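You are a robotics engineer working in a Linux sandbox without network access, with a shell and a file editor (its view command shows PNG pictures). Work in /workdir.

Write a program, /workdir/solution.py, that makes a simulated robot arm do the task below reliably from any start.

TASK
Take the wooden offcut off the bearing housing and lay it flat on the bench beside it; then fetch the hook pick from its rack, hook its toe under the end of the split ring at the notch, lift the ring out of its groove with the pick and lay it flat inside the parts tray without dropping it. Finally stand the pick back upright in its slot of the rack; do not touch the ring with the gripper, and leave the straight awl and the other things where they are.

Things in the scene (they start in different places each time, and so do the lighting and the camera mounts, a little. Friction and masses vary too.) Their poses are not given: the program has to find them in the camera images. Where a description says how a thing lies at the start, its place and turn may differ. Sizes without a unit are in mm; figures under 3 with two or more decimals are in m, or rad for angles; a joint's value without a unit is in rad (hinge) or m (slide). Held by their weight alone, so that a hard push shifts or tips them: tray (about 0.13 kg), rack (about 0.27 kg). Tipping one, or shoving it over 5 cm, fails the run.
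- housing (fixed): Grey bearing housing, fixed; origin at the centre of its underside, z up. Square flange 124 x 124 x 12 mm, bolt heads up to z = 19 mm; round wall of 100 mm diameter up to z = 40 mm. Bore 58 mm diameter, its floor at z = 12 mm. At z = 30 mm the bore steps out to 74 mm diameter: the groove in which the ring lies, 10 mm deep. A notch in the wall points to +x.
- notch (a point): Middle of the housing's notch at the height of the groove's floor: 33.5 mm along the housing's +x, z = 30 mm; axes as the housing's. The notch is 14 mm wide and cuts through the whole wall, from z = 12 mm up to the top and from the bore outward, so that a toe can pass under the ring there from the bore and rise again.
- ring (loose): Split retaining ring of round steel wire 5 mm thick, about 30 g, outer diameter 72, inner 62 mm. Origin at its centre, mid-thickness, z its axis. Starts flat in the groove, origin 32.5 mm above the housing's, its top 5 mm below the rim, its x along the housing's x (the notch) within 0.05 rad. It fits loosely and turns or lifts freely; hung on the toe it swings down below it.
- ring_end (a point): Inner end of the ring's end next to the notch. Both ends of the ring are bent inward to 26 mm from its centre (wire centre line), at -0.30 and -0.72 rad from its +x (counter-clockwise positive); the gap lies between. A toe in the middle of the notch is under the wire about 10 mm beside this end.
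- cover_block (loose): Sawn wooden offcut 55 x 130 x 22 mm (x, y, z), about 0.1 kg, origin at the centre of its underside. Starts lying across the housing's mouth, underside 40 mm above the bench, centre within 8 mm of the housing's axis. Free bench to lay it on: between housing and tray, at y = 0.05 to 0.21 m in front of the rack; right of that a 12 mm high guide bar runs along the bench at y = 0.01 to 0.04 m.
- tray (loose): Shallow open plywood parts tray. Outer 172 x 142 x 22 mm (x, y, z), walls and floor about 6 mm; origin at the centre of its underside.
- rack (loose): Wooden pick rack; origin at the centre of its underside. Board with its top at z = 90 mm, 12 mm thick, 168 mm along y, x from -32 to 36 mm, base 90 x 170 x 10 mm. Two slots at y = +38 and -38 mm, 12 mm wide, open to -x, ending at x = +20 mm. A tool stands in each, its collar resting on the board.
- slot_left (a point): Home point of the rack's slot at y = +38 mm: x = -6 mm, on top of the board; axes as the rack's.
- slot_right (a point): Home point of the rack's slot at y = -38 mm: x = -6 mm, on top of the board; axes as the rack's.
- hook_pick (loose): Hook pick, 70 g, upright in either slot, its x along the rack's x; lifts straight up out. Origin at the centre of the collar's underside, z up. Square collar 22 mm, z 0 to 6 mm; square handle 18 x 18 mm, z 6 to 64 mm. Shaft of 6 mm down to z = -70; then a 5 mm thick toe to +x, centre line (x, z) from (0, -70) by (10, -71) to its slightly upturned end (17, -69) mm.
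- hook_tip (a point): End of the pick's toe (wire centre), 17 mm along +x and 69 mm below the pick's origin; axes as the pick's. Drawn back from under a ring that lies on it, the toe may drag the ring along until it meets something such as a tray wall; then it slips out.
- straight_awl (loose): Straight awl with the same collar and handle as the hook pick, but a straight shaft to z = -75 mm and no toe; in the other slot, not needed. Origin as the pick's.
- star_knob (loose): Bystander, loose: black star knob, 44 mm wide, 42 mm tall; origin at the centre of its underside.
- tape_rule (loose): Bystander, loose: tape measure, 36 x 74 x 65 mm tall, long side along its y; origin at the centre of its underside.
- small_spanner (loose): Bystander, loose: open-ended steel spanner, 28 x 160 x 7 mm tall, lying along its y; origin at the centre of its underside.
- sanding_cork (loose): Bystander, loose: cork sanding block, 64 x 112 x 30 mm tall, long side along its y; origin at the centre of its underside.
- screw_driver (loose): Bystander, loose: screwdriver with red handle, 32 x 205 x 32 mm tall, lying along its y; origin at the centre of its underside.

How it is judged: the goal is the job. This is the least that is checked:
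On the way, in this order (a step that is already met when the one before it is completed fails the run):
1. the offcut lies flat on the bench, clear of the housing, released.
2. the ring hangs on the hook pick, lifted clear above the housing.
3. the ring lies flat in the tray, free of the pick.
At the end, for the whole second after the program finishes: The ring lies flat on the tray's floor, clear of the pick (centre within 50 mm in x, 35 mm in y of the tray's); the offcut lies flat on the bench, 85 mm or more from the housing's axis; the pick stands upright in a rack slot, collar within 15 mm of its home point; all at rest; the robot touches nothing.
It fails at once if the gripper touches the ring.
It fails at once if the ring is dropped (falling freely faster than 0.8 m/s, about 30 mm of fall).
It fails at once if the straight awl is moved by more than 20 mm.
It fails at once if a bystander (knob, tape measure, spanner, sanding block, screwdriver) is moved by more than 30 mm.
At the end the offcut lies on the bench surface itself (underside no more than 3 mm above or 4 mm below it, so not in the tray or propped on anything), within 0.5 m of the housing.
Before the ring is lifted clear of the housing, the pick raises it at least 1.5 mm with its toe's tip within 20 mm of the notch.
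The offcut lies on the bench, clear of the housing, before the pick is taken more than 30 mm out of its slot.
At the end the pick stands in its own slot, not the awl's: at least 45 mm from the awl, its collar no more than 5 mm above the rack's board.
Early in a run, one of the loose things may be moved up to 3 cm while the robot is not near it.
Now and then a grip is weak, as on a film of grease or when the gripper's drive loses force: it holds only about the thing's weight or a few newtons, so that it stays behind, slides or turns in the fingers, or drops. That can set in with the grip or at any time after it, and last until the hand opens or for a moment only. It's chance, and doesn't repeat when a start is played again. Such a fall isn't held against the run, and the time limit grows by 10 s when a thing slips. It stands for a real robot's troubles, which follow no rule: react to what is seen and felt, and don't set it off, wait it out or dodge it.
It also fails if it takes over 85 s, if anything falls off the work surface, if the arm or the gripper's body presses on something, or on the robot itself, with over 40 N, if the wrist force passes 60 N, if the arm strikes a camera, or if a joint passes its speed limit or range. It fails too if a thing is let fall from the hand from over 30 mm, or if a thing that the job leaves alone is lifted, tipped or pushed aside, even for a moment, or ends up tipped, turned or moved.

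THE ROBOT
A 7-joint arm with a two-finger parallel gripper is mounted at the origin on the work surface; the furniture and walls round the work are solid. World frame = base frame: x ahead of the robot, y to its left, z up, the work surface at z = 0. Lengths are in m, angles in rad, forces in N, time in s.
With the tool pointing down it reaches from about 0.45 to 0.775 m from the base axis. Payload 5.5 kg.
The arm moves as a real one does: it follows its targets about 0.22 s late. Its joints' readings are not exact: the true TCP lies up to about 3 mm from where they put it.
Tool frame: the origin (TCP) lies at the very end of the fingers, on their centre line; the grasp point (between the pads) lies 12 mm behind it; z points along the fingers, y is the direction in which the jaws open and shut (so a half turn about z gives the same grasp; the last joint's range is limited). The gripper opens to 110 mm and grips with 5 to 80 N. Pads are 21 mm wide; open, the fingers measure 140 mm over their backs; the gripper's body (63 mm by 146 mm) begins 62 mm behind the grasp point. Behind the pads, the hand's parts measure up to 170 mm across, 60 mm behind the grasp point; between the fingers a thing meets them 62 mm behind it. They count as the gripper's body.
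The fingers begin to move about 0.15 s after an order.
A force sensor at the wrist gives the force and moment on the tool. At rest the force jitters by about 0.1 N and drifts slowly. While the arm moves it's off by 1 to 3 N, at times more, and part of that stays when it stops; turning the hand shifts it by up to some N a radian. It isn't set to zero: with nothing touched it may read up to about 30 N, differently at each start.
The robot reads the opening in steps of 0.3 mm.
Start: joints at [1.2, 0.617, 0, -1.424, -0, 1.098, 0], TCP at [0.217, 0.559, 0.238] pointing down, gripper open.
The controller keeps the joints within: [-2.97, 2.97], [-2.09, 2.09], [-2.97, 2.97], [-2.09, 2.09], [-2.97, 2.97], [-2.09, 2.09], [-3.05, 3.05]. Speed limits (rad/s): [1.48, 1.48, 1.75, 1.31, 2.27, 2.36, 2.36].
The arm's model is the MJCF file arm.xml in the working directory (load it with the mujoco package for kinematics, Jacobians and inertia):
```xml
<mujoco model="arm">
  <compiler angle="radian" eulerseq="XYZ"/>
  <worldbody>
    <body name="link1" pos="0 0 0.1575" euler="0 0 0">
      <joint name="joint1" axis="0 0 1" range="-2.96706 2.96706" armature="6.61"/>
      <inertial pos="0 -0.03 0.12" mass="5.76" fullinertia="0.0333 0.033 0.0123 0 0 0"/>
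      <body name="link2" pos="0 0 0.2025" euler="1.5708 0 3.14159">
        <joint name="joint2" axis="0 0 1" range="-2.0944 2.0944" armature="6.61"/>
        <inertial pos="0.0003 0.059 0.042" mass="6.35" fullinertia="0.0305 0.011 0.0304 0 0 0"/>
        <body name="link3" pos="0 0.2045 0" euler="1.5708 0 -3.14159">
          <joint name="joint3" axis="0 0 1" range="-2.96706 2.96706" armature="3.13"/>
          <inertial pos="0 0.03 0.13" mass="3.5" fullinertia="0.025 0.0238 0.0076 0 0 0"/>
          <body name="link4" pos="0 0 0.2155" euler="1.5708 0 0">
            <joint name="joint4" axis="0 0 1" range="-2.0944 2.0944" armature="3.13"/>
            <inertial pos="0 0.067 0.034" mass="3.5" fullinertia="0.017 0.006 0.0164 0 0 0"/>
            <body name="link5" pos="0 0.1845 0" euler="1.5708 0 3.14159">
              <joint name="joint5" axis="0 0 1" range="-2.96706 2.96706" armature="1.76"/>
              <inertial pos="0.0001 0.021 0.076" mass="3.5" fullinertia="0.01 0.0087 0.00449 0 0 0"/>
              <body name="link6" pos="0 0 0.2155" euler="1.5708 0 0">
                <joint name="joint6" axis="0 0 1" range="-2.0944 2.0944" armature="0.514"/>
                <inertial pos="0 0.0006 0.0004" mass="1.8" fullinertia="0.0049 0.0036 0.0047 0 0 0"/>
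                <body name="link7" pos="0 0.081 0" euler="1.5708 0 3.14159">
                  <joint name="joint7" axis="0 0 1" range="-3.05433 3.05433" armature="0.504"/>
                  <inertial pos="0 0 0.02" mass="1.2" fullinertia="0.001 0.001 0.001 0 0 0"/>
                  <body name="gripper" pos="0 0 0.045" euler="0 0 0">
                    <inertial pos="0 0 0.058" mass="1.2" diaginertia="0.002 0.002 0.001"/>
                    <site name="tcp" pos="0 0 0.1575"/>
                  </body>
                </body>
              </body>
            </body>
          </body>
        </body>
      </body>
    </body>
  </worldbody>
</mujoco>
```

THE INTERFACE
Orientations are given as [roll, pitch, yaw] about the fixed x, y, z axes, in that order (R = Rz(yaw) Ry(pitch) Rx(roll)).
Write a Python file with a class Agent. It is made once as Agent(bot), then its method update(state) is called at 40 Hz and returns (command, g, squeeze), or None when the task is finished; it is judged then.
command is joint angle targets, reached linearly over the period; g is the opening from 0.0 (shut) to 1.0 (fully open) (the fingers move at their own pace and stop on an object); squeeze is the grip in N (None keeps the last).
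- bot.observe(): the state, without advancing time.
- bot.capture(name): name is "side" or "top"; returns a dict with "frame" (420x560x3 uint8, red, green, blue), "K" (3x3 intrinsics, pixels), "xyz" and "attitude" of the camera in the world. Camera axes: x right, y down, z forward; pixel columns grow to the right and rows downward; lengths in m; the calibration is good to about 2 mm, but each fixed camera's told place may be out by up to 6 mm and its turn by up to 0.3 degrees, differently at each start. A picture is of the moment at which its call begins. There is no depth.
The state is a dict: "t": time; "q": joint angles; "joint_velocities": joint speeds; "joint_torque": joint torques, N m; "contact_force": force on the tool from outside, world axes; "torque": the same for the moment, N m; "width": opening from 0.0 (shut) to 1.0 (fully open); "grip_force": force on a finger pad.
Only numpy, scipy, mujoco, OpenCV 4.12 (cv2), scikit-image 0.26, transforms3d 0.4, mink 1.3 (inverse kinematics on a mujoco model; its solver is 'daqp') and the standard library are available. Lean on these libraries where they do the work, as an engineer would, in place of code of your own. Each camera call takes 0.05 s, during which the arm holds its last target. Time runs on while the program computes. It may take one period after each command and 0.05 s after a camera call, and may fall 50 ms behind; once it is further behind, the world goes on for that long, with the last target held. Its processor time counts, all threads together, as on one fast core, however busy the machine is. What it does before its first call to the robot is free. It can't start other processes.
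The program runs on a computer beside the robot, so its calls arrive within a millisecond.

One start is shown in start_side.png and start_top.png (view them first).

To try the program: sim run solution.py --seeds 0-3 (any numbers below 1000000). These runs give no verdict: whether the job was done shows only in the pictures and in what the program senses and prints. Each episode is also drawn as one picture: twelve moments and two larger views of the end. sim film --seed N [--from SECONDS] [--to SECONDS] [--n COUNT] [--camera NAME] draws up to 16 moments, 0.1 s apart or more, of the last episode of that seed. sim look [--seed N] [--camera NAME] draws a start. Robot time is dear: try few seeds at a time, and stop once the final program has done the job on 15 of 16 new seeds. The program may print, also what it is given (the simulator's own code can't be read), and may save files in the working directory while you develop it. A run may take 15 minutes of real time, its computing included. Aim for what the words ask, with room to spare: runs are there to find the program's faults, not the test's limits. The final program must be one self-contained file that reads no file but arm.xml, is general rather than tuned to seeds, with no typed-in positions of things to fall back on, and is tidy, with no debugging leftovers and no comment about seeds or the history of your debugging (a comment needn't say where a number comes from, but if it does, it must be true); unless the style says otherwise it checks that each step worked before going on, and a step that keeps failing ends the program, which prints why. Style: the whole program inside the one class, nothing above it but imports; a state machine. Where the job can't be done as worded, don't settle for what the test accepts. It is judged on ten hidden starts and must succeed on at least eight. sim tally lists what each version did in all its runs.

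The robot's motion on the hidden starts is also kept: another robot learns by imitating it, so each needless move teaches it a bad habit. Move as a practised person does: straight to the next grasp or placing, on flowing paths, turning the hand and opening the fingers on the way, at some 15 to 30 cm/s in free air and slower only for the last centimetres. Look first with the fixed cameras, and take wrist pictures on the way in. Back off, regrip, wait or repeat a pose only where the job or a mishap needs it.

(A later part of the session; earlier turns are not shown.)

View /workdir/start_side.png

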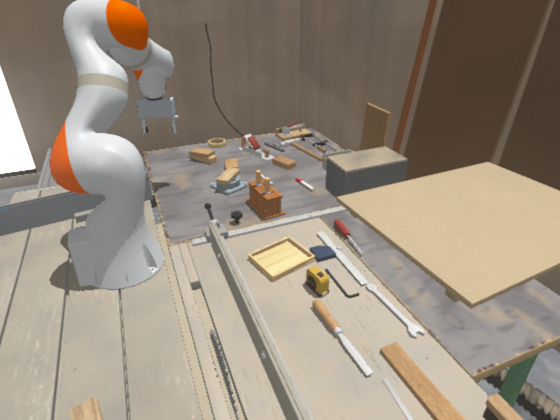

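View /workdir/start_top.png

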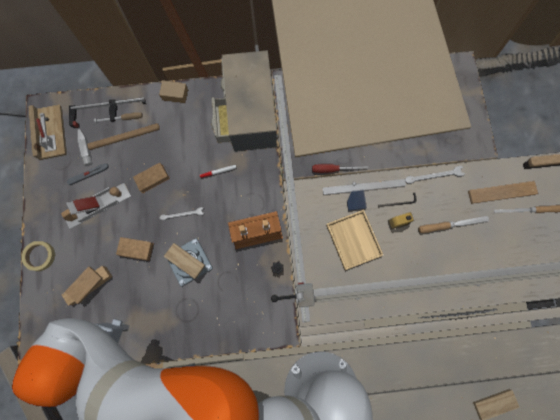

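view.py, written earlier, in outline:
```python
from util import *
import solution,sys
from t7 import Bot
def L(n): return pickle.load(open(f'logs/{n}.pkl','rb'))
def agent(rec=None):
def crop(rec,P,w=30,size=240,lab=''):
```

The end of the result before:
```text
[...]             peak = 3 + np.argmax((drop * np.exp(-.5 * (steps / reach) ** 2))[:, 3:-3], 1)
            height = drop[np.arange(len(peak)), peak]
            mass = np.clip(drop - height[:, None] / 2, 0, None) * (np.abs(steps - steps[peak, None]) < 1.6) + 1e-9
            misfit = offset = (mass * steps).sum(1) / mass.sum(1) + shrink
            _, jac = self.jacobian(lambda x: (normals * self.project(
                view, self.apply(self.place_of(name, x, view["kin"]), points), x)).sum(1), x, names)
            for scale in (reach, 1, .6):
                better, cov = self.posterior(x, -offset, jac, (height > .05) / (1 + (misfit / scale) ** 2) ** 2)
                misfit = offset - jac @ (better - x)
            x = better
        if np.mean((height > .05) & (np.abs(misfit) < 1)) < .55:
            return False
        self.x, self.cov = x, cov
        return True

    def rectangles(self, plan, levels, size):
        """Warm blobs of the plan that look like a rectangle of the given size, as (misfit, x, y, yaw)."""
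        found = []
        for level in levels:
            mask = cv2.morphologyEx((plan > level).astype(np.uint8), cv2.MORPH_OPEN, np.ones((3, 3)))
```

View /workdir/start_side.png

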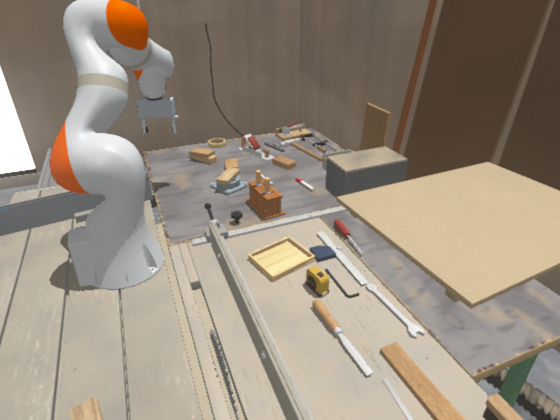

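```bash
cd /workdir && cat > t15.py <<'E'
from view import *
np.set_printoptions(precision=1,suppress=True,linewidth=200)
R=[]
for n in sys.argv[1:]:
    log,shots,x,slot=L(n)
    H=[r for r in shots if r[5]=='hook_ring'];a=agent(H[0]);t0=H[0][2]['t']
    seg=[l for l in log if t0<=l[0]['t']<t0+2.2]
    hp=a.place_of('held',kin=a.kinematics(seg[30][0]['q']))
    k=np.round((a.heading(hp)-a.heading(a.place_of('housing')))/(np.pi/2))
    N=a.place_of('housing')@a.frame(turn=(0,0,k*np.pi/2));h=np.linalg.inv(N)
    print(n,'housing',N[:2,3]*1e3,'yaw %.2f'%a.heading(N),'slot',slot,'sd',np.sqrt(np.diag(a.cov))[a.at['housing']]*1e3,'rack',a.x[a.at['rack']]*1e3)
    P=np.array([a.apply(h@a.place_of('held',kin=a.kinematics(l[0]['q'])),a.HEEL)*1e3 for l in seg])
    F=np.array([h[:3,:3]@(l[0]['contact_force']-seg[15][0]['contact_force']) for l in seg])
    M=np.array([h[:3,:3]@(l[0]['torque']-seg[15][0]['torque']) for l in seg])
    t=[l[0]['t']-t0 for l in seg]
    plot('c.png',t,{n+' P':P,'F':F,'M':M},W=450,H=170);R.append(cv2.imread('c.png')[...,::-1])
save('a.png',grid(R,4))
E
python t15.py 32585 40179 50555 12914 53337 55058 62661 88669
```

View /workdir/a.png

```text
32585 housing [477.8 372.6] yaw -0.91 slot -0.038 sd [2.2 1.4 7. ] rack [670.3 187.6 -92.2]
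40179 housing [401.5 234.3] yaw -1.22 slot -0.038 sd [ 1.8  1.5 10.5] rack [551.3 240.2 244.6]
50555 housing [ 472.  -180.4] yaw -0.83 slot 0.038 sd [1.5 1.3 6.7] rack [ 673.8  140.3 -242.6]
12914 housing [ 446.7 -229.9] yaw -0.62 slot 0.038 sd [1.6 1.1 6.2] rack [ 603.2  224.9 -391.9]
53337 housing [ 478.6 -128.1] yaw 0.94 slot 0.038 sd [1.4 1.3 5.6] rack [594.1 254.3 362.2]
55058 housing [532.6 436.5] yaw -1.19 slot -0.038 sd [2.2 1.6 7.3] rack [576.1 177.6 459.1]
62661 housing [ 442.1 -159.7] yaw -0.39 slot 0.038 sd [1.1 1.2 5.4] rack [ 626.1  266.6 -147.9]
88669 housing [366.6 245.6] yaw -0.34 slot 0.038 sd [1.8 1.5 9.1] rack [614.3 188.8  82.8]
```

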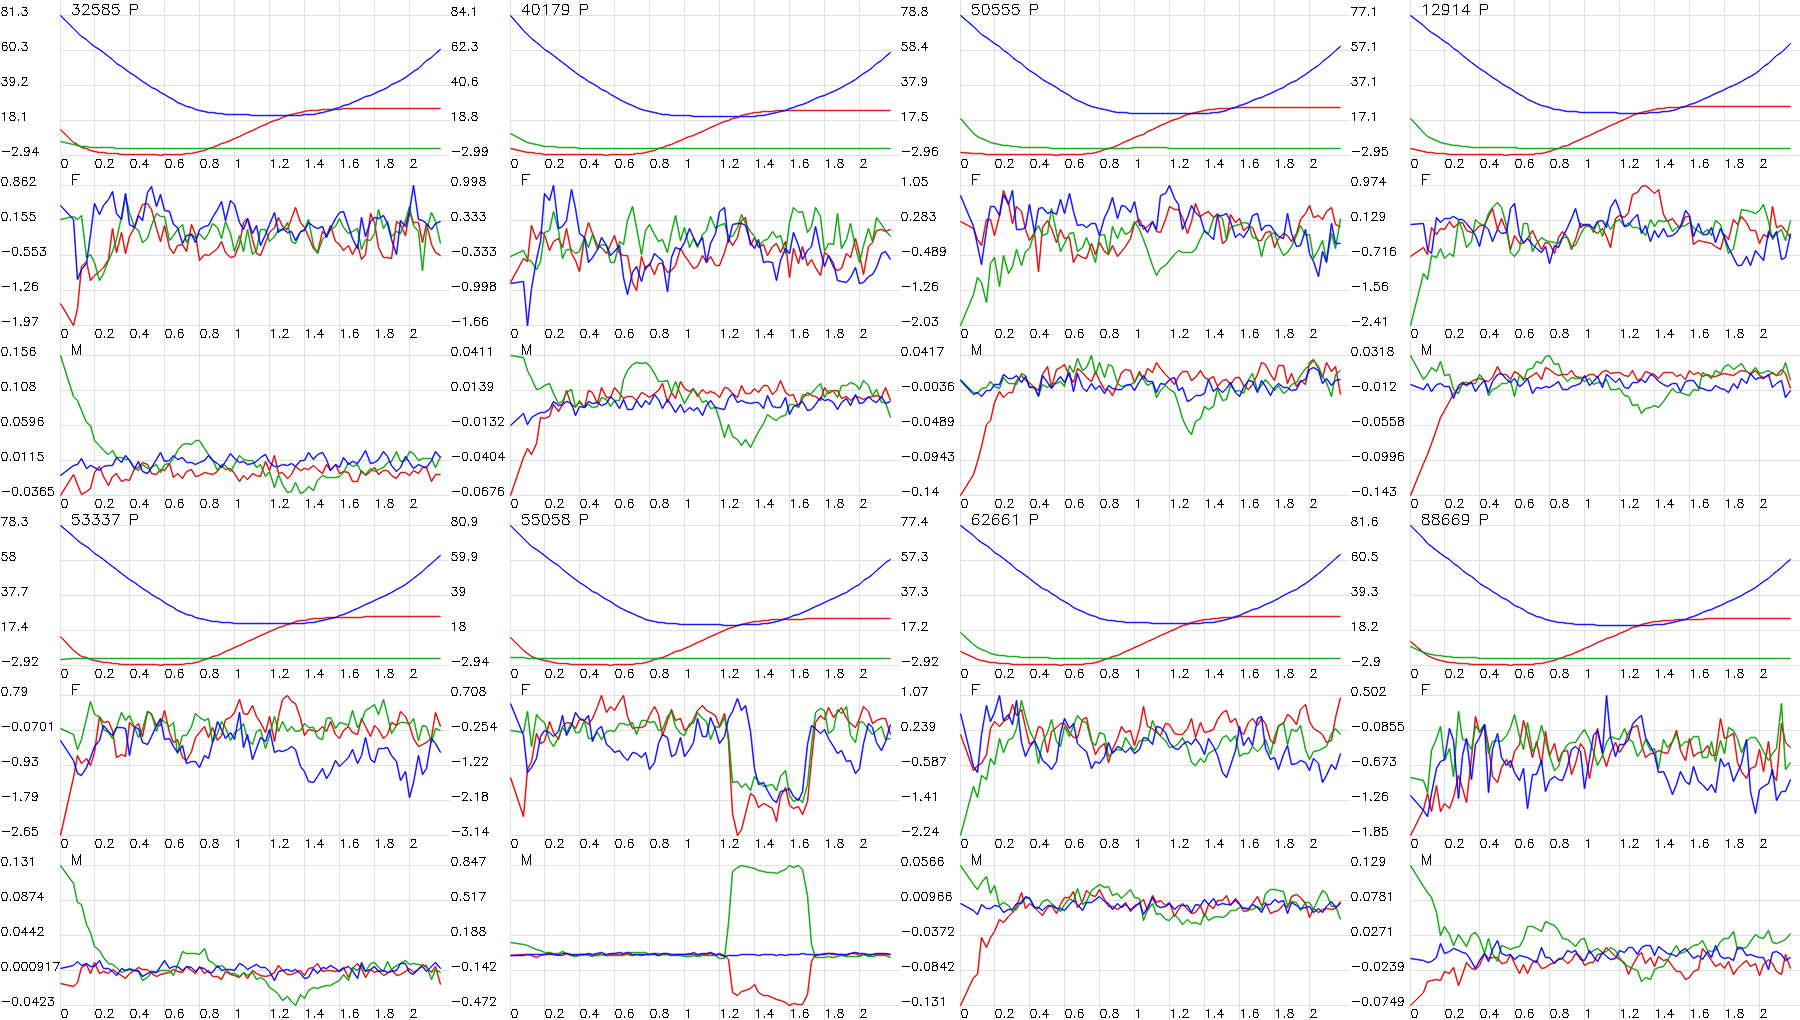

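```bash
cd /workdir && python t14.py 55058 | head -30
```

View /workdir/a.png

```text
0.0 top survey ('housing', array([0., 0., 0.])) ('held', array([0., 0., 0., 0., 0., 0.])) ('top', array([0., 0., 0., 0., 0., 0.])) [0. 0. 0.]
0.1 side survey ('housing', array([0., 0., 0.])) ('held', array([0., 0., 0., 0., 0., 0.])) ('top', array([0., 0., 0., 0., 0., 0.])) [0. 0. 0.]
1.5 side grasp_offcut ('housing', array([529.6, 439. , 384. ])) ('held', array([0., 0., 0., 0., 0., 0.])) ('top', array([-0.2,  1. ,  3.1,  0.5, -0.2, -1.3])) [0. 0. 0.]
2.8 top grasp_offcut ('housing', array([529.6, 439. , 384. ])) ('held', array([0., 0., 0., 0., 0., 0.])) ('top', array([-0.2,  1. ,  3.1,  0.5, -0.2, -1.3])) [0. 0. 0.]
3.4 side grasp_offcut ('housing', array([529.6, 439. , 384. ])) ('held', array([-0. , -0. , -0.1,  0. ,  0. ,  0. ])) ('top', array([-0.2,  1. ,  3.1,  0.5, -0.2, -1.3])) [-0. -0. -0.]
5.0 side nudge_toe ('housing', array([530. , 437. , 384.2])) ('held', array([-0. , -0.2, -0.2,  0.1, -0.1,  0. ])) ('top', array([ 0. ,  0.2,  2.6, -0.2, -0.4, -1.4])) [0.  0.2 0.1]
5.1 top nudge_toe ('housing', array([530. , 437. , 384.2])) ('held', array([-0. , -0.2, -0.2,  0.1, -0.1,  0. ])) ('top', array([ 0. ,  0.2,  2.6, -0.2, -0.4, -1.4])) [0.  0.2 0.1]
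6.6 side nudge_toe ('housing', array([532.3, 435.9, 383.4])) ('held', array([-0. ,  2.2,  0. , -4. , -0. ,  0.1])) ('top', array([ 1. , -0.5,  2.6, -0.4, -1.1, -2.3])) [-0.3  0.6 -0.1]
7.5 side nudge_toe ('housing', array([532.3, 435.9, 383.4])) ('held', array([-0. ,  2.2,  0. , -4. , -0. ,  0.1])) ('top', array([ 1. , -0.5,  2.6, -0.4, -1.1, -2.3])) [-0.3  0.6 -0.1]
9.1 side nudge_toe ('housing', array([532.6, 436.2, 383.4])) ('held', array([-0. ,  2.5,  0. , -3.2, -0. ,  0.2])) ('top', array([ 1.1, -0.4,  2.9, -0.4, -1.2, -2.3])) [-0.3  0.7 -0. ]
9.1 top nudge_toe ('housing', array([532.6, 436.2, 383.4])) ('held', array([-0. ,  2.5,  0. , -3.2, -0. ,  0.2])) ('top', array([ 1.1, -0.4,  2.9, -0.4, -1.2, -2.3])) [-0.3  0.7 -0. ]
12.0 side lay_offcut ('housing', array([532.7, 436.3, 383.4])) ('held', array([-0. ,  1.1,  0.2, 14. , -0. ,  0.1])) ('top', array([ 1.1, -0.3,  2.9, -0.3, -1.3, -2.3])) [-0.4  0.4 -0.1]
14.8 top grasp_pick ('housing', array([532.7, 436.3, 383.4])) ('held', array([-0. ,  1.1,  0.2, 14. , -0. ,  0.1])) ('top', array([ 1.1, -0.3,  2.9, -0.3, -1.3, -2.3])) [-0.2  0.5 -0.1]
15.7 side grasp_pick ('housing', array([532.6, 436.5, 384.3])) ('held', array([ 0.2, -0. , -0.1,  0. ,  0. ,  0. ])) ('top', array([ 1. , -0.6,  3.5, -0. , -1.4, -2.3])) [-0.2  0.6 -0.1]
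17.6 side hook_ring ('housing', array([532.6, 436.5, 384.3])) ('held', array([ 0.2, -0. , -0.1,  0. ,  0. ,  0. ])) ('top', array([ 1. , -0.6,  3.5, -0. , -1.4, -2.3])) [-0.5  0.5 -0.1]
18.52 [ 3.8  1.  21.8] [ 1.9  0.5 -1.5]
18.55 [ 4.9  1.  21.7] [ 1.6  0.1 -1.4]
18.57 [ 6.   1.1 21.5] [ 1.6 -0.1 -0.9]
18.60 [ 7.1  1.1 21.4] [ 1.3 -0.1 -1.5]
18.62 [ 8.2  1.1 21.3] [ 1.4  0.2 -1.3]
18.65 [ 9.4  1.1 21.2] [ 1.6  0.2 -1.1]
18.68 [10.6  1.1 21.2] [ 1.9  0.5 -0.4]
18.70 [11.7  1.1 21.1] [ 2.   0.3 -0.9]
18.73 [12.9  1.1 21.1] [ 1.9  0.2 -0.9]
18.75 [14.1  1.1 21.1] [ 1.8 -0.3 -0.4]
18.77 [15.3  1.1 21. ] [ 1.7  0.1 -0.7]
18.80 [16.5  1.1 21. ] [ 1.4  0.1 -1.1]
18.82 [17.6  1.1 21. ] [ 1.7  0.4 -0.9]
18.85 [18.7  1.1 21. ] [ 1.  -0.1 -0.4]
18.88 [19.6  1.1 21. ] [-1.  -1.4 -0.2]
```

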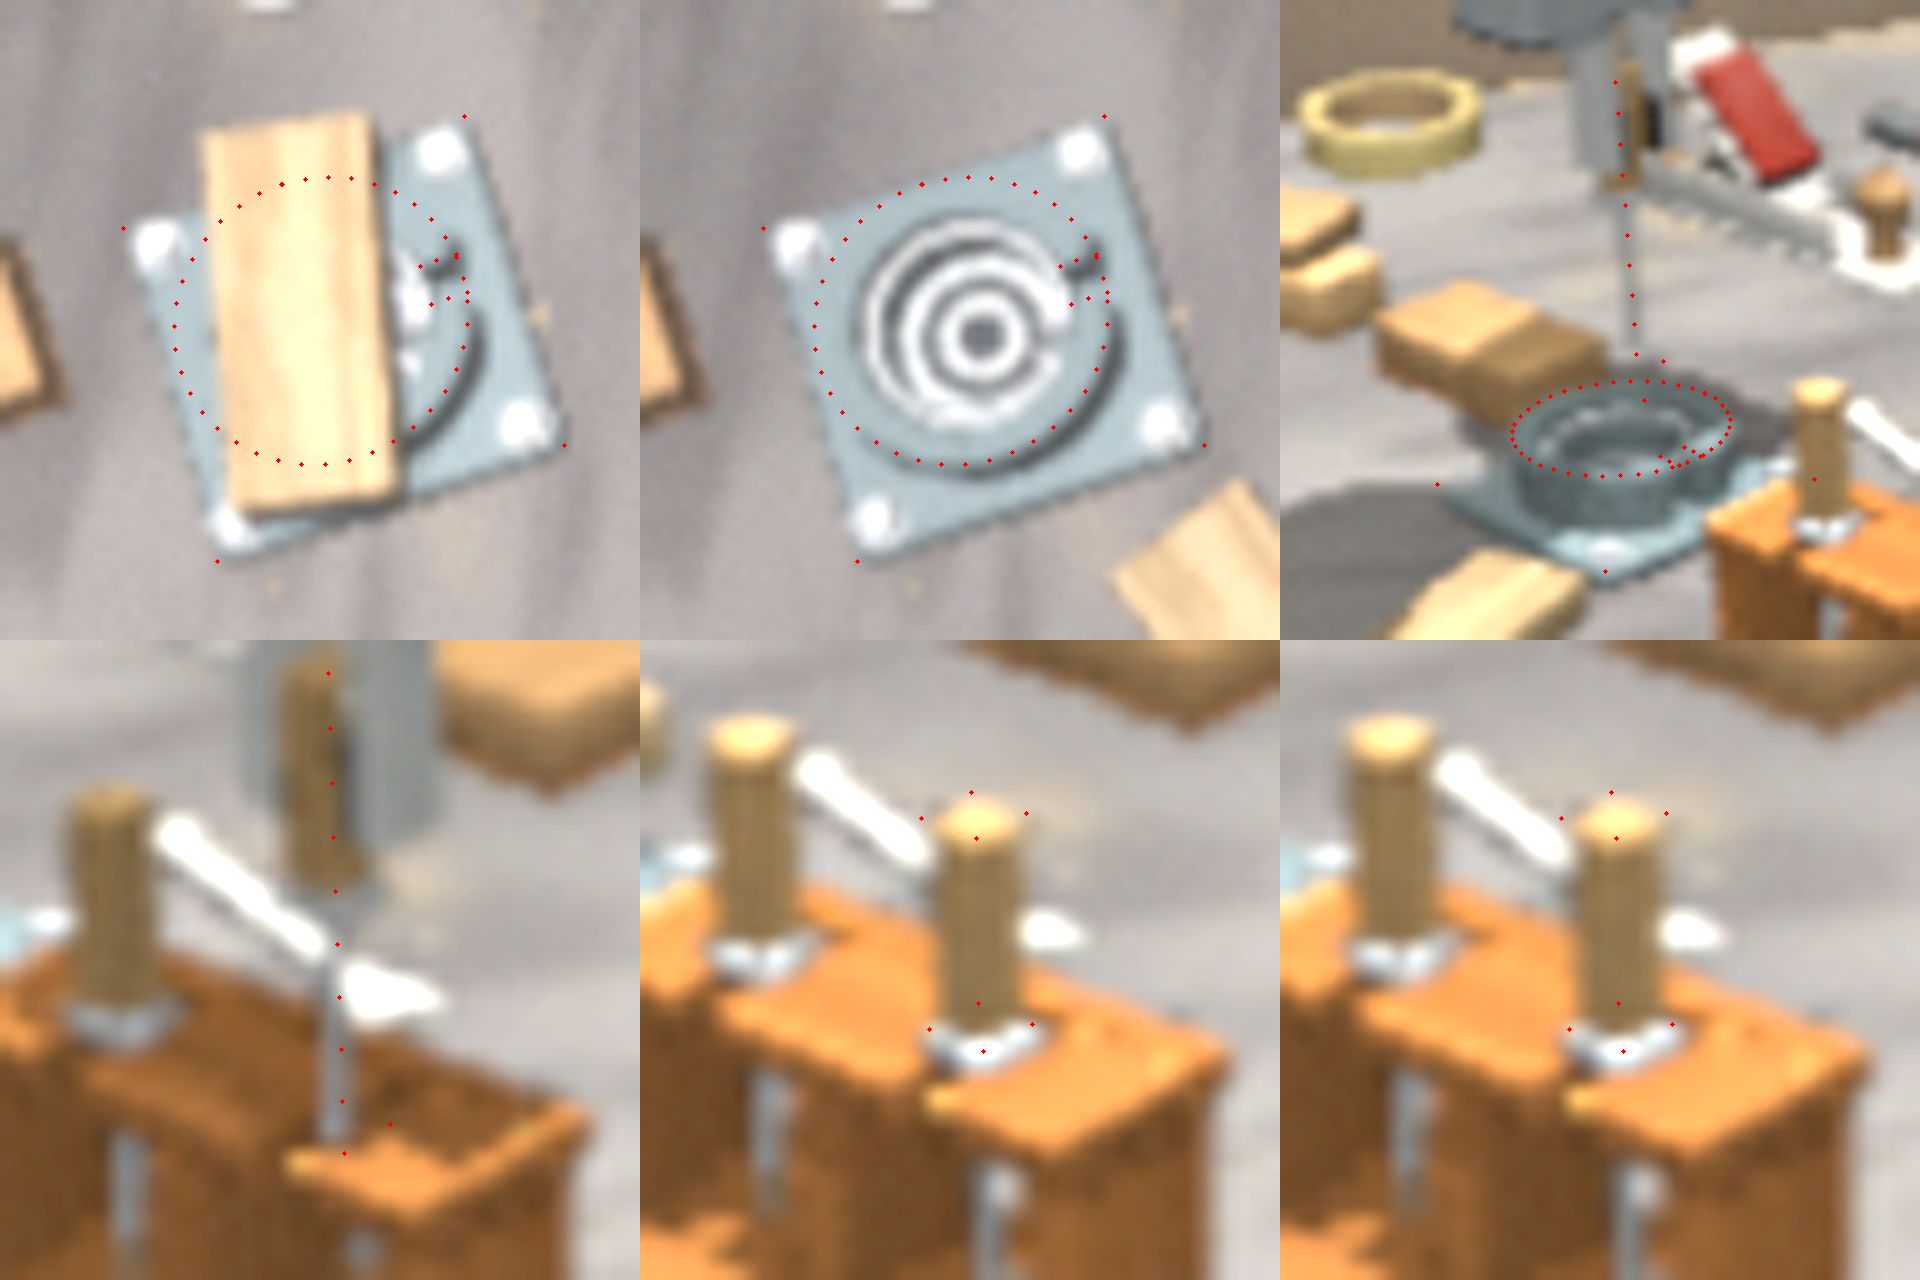

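```bash
cd /workdir && cat > t16.py <<'E'
from view import *
n=sys.argv[1];log,shots,x,slot=L(n)
np.set_printoptions(precision=1,suppress=True,linewidth=200)
def over(rec,xr,P,w,pts,S=480):
    a=agent(xr);v=a.make_view(*rec[:3]);c=a.project(v,P(a,v)).astype(int);z=S//(2*w)
    im=cv2.resize(rec[1]['frame'][c[1]-w:c[1]+w,c[0]-w:c[0]+w],None,fx=z,fy=z,interpolation=cv2.INTER_CUBIC);im=np.clip(im*1.3,0,255).astype('u1')
    for p in a.project(v,pts(a,v)):cv2.circle(im,tuple(np.round((p-c+w+.5)*z-.5).astype(int)),2,(255,0,0),-1)
    cv2.putText(im,'%.1f %s'%(rec[2]['t'],rec[5]),(3,14),0,.5,(255,255,0),1)
    return im
def pts(a,v):
    T=a.place_of('held',kin=v['kin'])
    if a.held=='offcut': return a.apply(T,a.outline(v,T,a.SHAPES['offcut'])[0][::3])
    return np.vstack([a.apply(T,np.vstack([a.lattice([0],[0],np.linspace(-.07,0,3)),[[.017,0,-.069]]])),a.corners(a.HANDLE,T)])
R=[]
for r in shots:
    if r[7]:
        R.append(over(r,r,lambda a,v:a.place_of('held',kin=v['kin'])[:3,3],24,pts))
        a=agent(r);print('%.1f'%r[2]['t'],r[0],r[5],a.x[a.at['side']]*1e3,a.x[a.at['top']]*1e3,r[2]['width']*110,r[2]['grip_force'])
print(shots[0][1]['xyz'],shots[1][1]['xyz'])
save('a.png',grid(R[:16],4))
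E
python t16.py 55058
```

View /workdir/a.png

```text
3.4 side grasp_offcut [ 0.1 -1.1  4.2  0.1 -1.   1.1] [-0.2  1.   3.1  0.5 -0.2 -1.3] 54.65357466063349 29.941644966602325
5.0 side nudge_toe [ 0.2 -2.1  3.9 -0.1 -1.1  0.6] [ 0.   0.2  2.6 -0.2 -0.4 -1.4] 54.65357466063349 29.942006170749664
5.1 top nudge_toe [ 0.2 -2.1  3.9 -0.1 -1.1  0.6] [ 0.   0.2  2.6 -0.2 -0.4 -1.4] 54.65357466063349 29.942254722118378
6.6 side nudge_toe [ 1.1 -3.   3.9 -0.  -1.3 -0.2] [ 1.  -0.5  2.6 -0.4 -1.1 -2.3] 54.65357466063349 29.941777288913727
7.5 side nudge_toe [ 1.1 -3.   3.9 -0.  -1.3 -0.2] [ 1.  -0.5  2.6 -0.4 -1.1 -2.3] 54.65357466063349 29.94175761938095
9.1 side nudge_toe [ 1.  -3.5  4.5 -0.1 -1.3 -0.3] [ 1.1 -0.4  2.9 -0.4 -1.2 -2.3] 54.65357466063349 29.94193732738495
9.1 top nudge_toe [ 1.  -3.5  4.5 -0.1 -1.3 -0.3] [ 1.1 -0.4  2.9 -0.4 -1.2 -2.3] 54.65357466063349 29.941999912261963
15.7 side grasp_pick [ 1.1 -3.5  4.6 -0.  -1.4 -0.3] [ 1.  -0.6  3.5 -0.  -1.4 -2.3] 17.748325791855205 19.96644526720047
17.6 side hook_ring [ 1.1 -3.5  4.6 -0.  -1.4 -0.3] [ 1.  -0.6  3.5 -0.  -1.4 -2.3] 17.748325791855205 19.966047406196594
20.2 side hook_ring [ 1.1 -3.5  4.6 -0.  -1.4 -0.3] [ 1.  -0.6  3.5 -0.  -1.4 -2.3] 17.748325791855205 19.994269609451294
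24.4 side lay_ring [ 1.1 -3.5  4.6 -0.  -1.4 -0.3] [ 1.  -0.6  3.5 -0.  -1.4 -2.3] 17.748325791855205 19.994143545627594
27.3 side lay_ring [ 1.1 -3.5  4.6 -0.  -1.4 -0.3] [ 1.  -0.6  3.5 -0.  -1.4 -2.3] 17.748325791855205 19.99423384666443
28.8 side lay_ring [ 1.1 -3.5  4.6 -0.  -1.4 -0.3] [ 1.  -0.6  3.5 -0.  -1.4 -2.3] 17.748325791855205 19.994209706783295
31.9 side hook_ring [ 1.1 -3.5  4.6 -0.  -1.4 -0.3] [ 1.  -0.6  3.5 -0.  -1.4 -2.3] 17.748325791855205 19.994220435619354
34.5 side hook_ring [ 1.1 -3.5  4.6 -0.  -1.4 -0.3] [ 1.  -0.6  3.5 -0.  -1.4 -2.3] 17.748325791855205 19.994279444217682
38.7 side lay_ring [ 1.1 -3.5  4.6 -0.  -1.4 -0.3] [ 1.  -0.6  3.5 -0.  -1.4 -2.3] 17.748325791855205 19.9941748380661
41.6 side lay_ring [ 1.1 -3.5  4.6 -0.  -1.4 -0.3] [ 1.  -0.6  3.5 -0.  -1.4 -2.3] 17.748325791855205 19.994260668754578
43.0 side lay_ring [ 1.1 -3.5  4.6 -0.  -1.4 -0.3] [ 1.  -0.6  3.5 -0.  -1.4 -2.3] 17.748325791855205 19.9942347407341
46.2 side hook_ring [ 1.1 -3.5  4.6 -0.  -1.4 -0.3] [ 1.  -0.6  3.5 -0.  -1.4 -2.3] 17.748325791855205 19.994094371795654
48.8 side hook_ring [ 1.1 -3.5  4.6 -0.  -1.4 -0.3] [ 1.  -0.6  3.5 -0.  -1.4 -2.3] 17.748325791855205 19.99405324459076
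53.0 side lay_ring [ 1.1 -3.5  4.6 -0.  -1.4 -0.3] [ 1.  -0.6  3.5 -0.  -1.4 -2.3] 17.748325791855205 19.994206130504608
55.9 side lay_ring [ 1.1 -3.5  4.6 -0.  -1.4 -0.3] [ 1.  -0.6  3.5 -0.  -1.4 -2.3] 17.748325791855205 19.994216859340668
57.4 side lay_ring [ 1.1 -3.5  4.6 -0.  -1.4 -0.3] [ 1.  -0.6  3.5 -0.  -1.4 -2.3] 17.748325791855205 19.99422937631607
[0.3 0.1 1.4] [ 0.1 -1.1  0.8]
```

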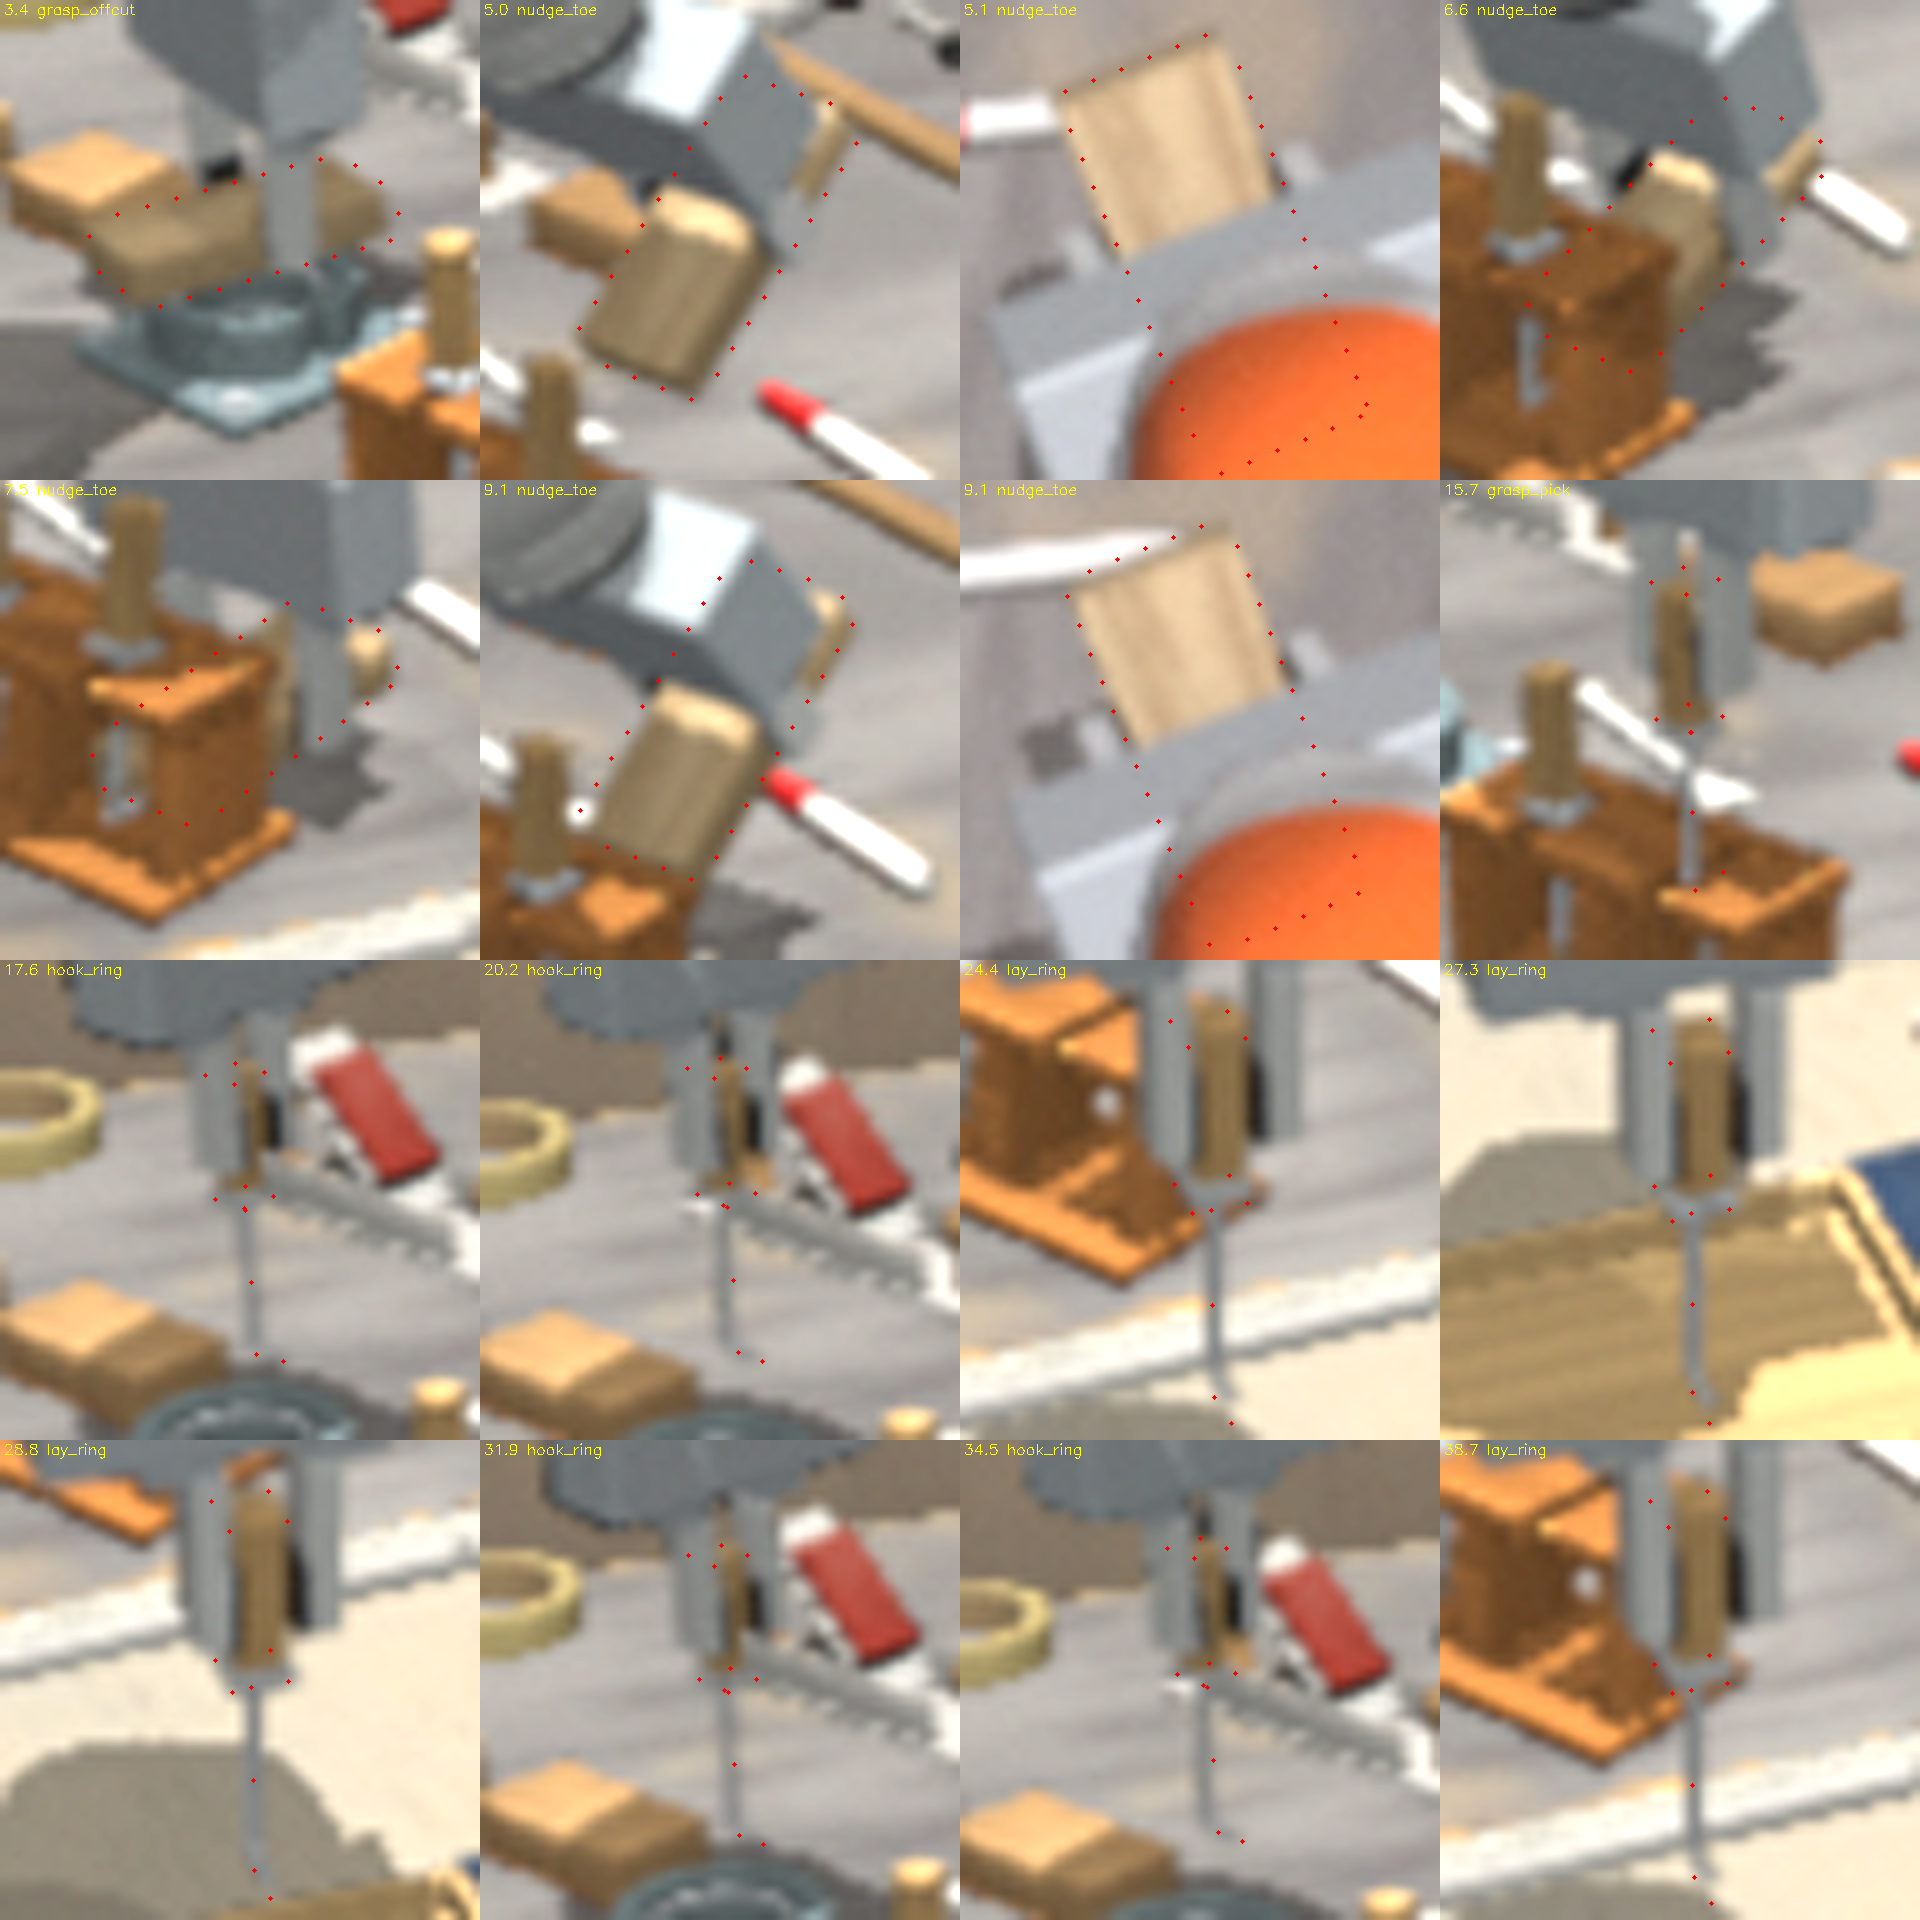

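```bash
cd /workdir && python -c "
from view import *
forces('55058','c.png',13.5,21)
forces('55058','b.png',29,37)
"
```

View /workdir/c.png

View /workdir/b.png

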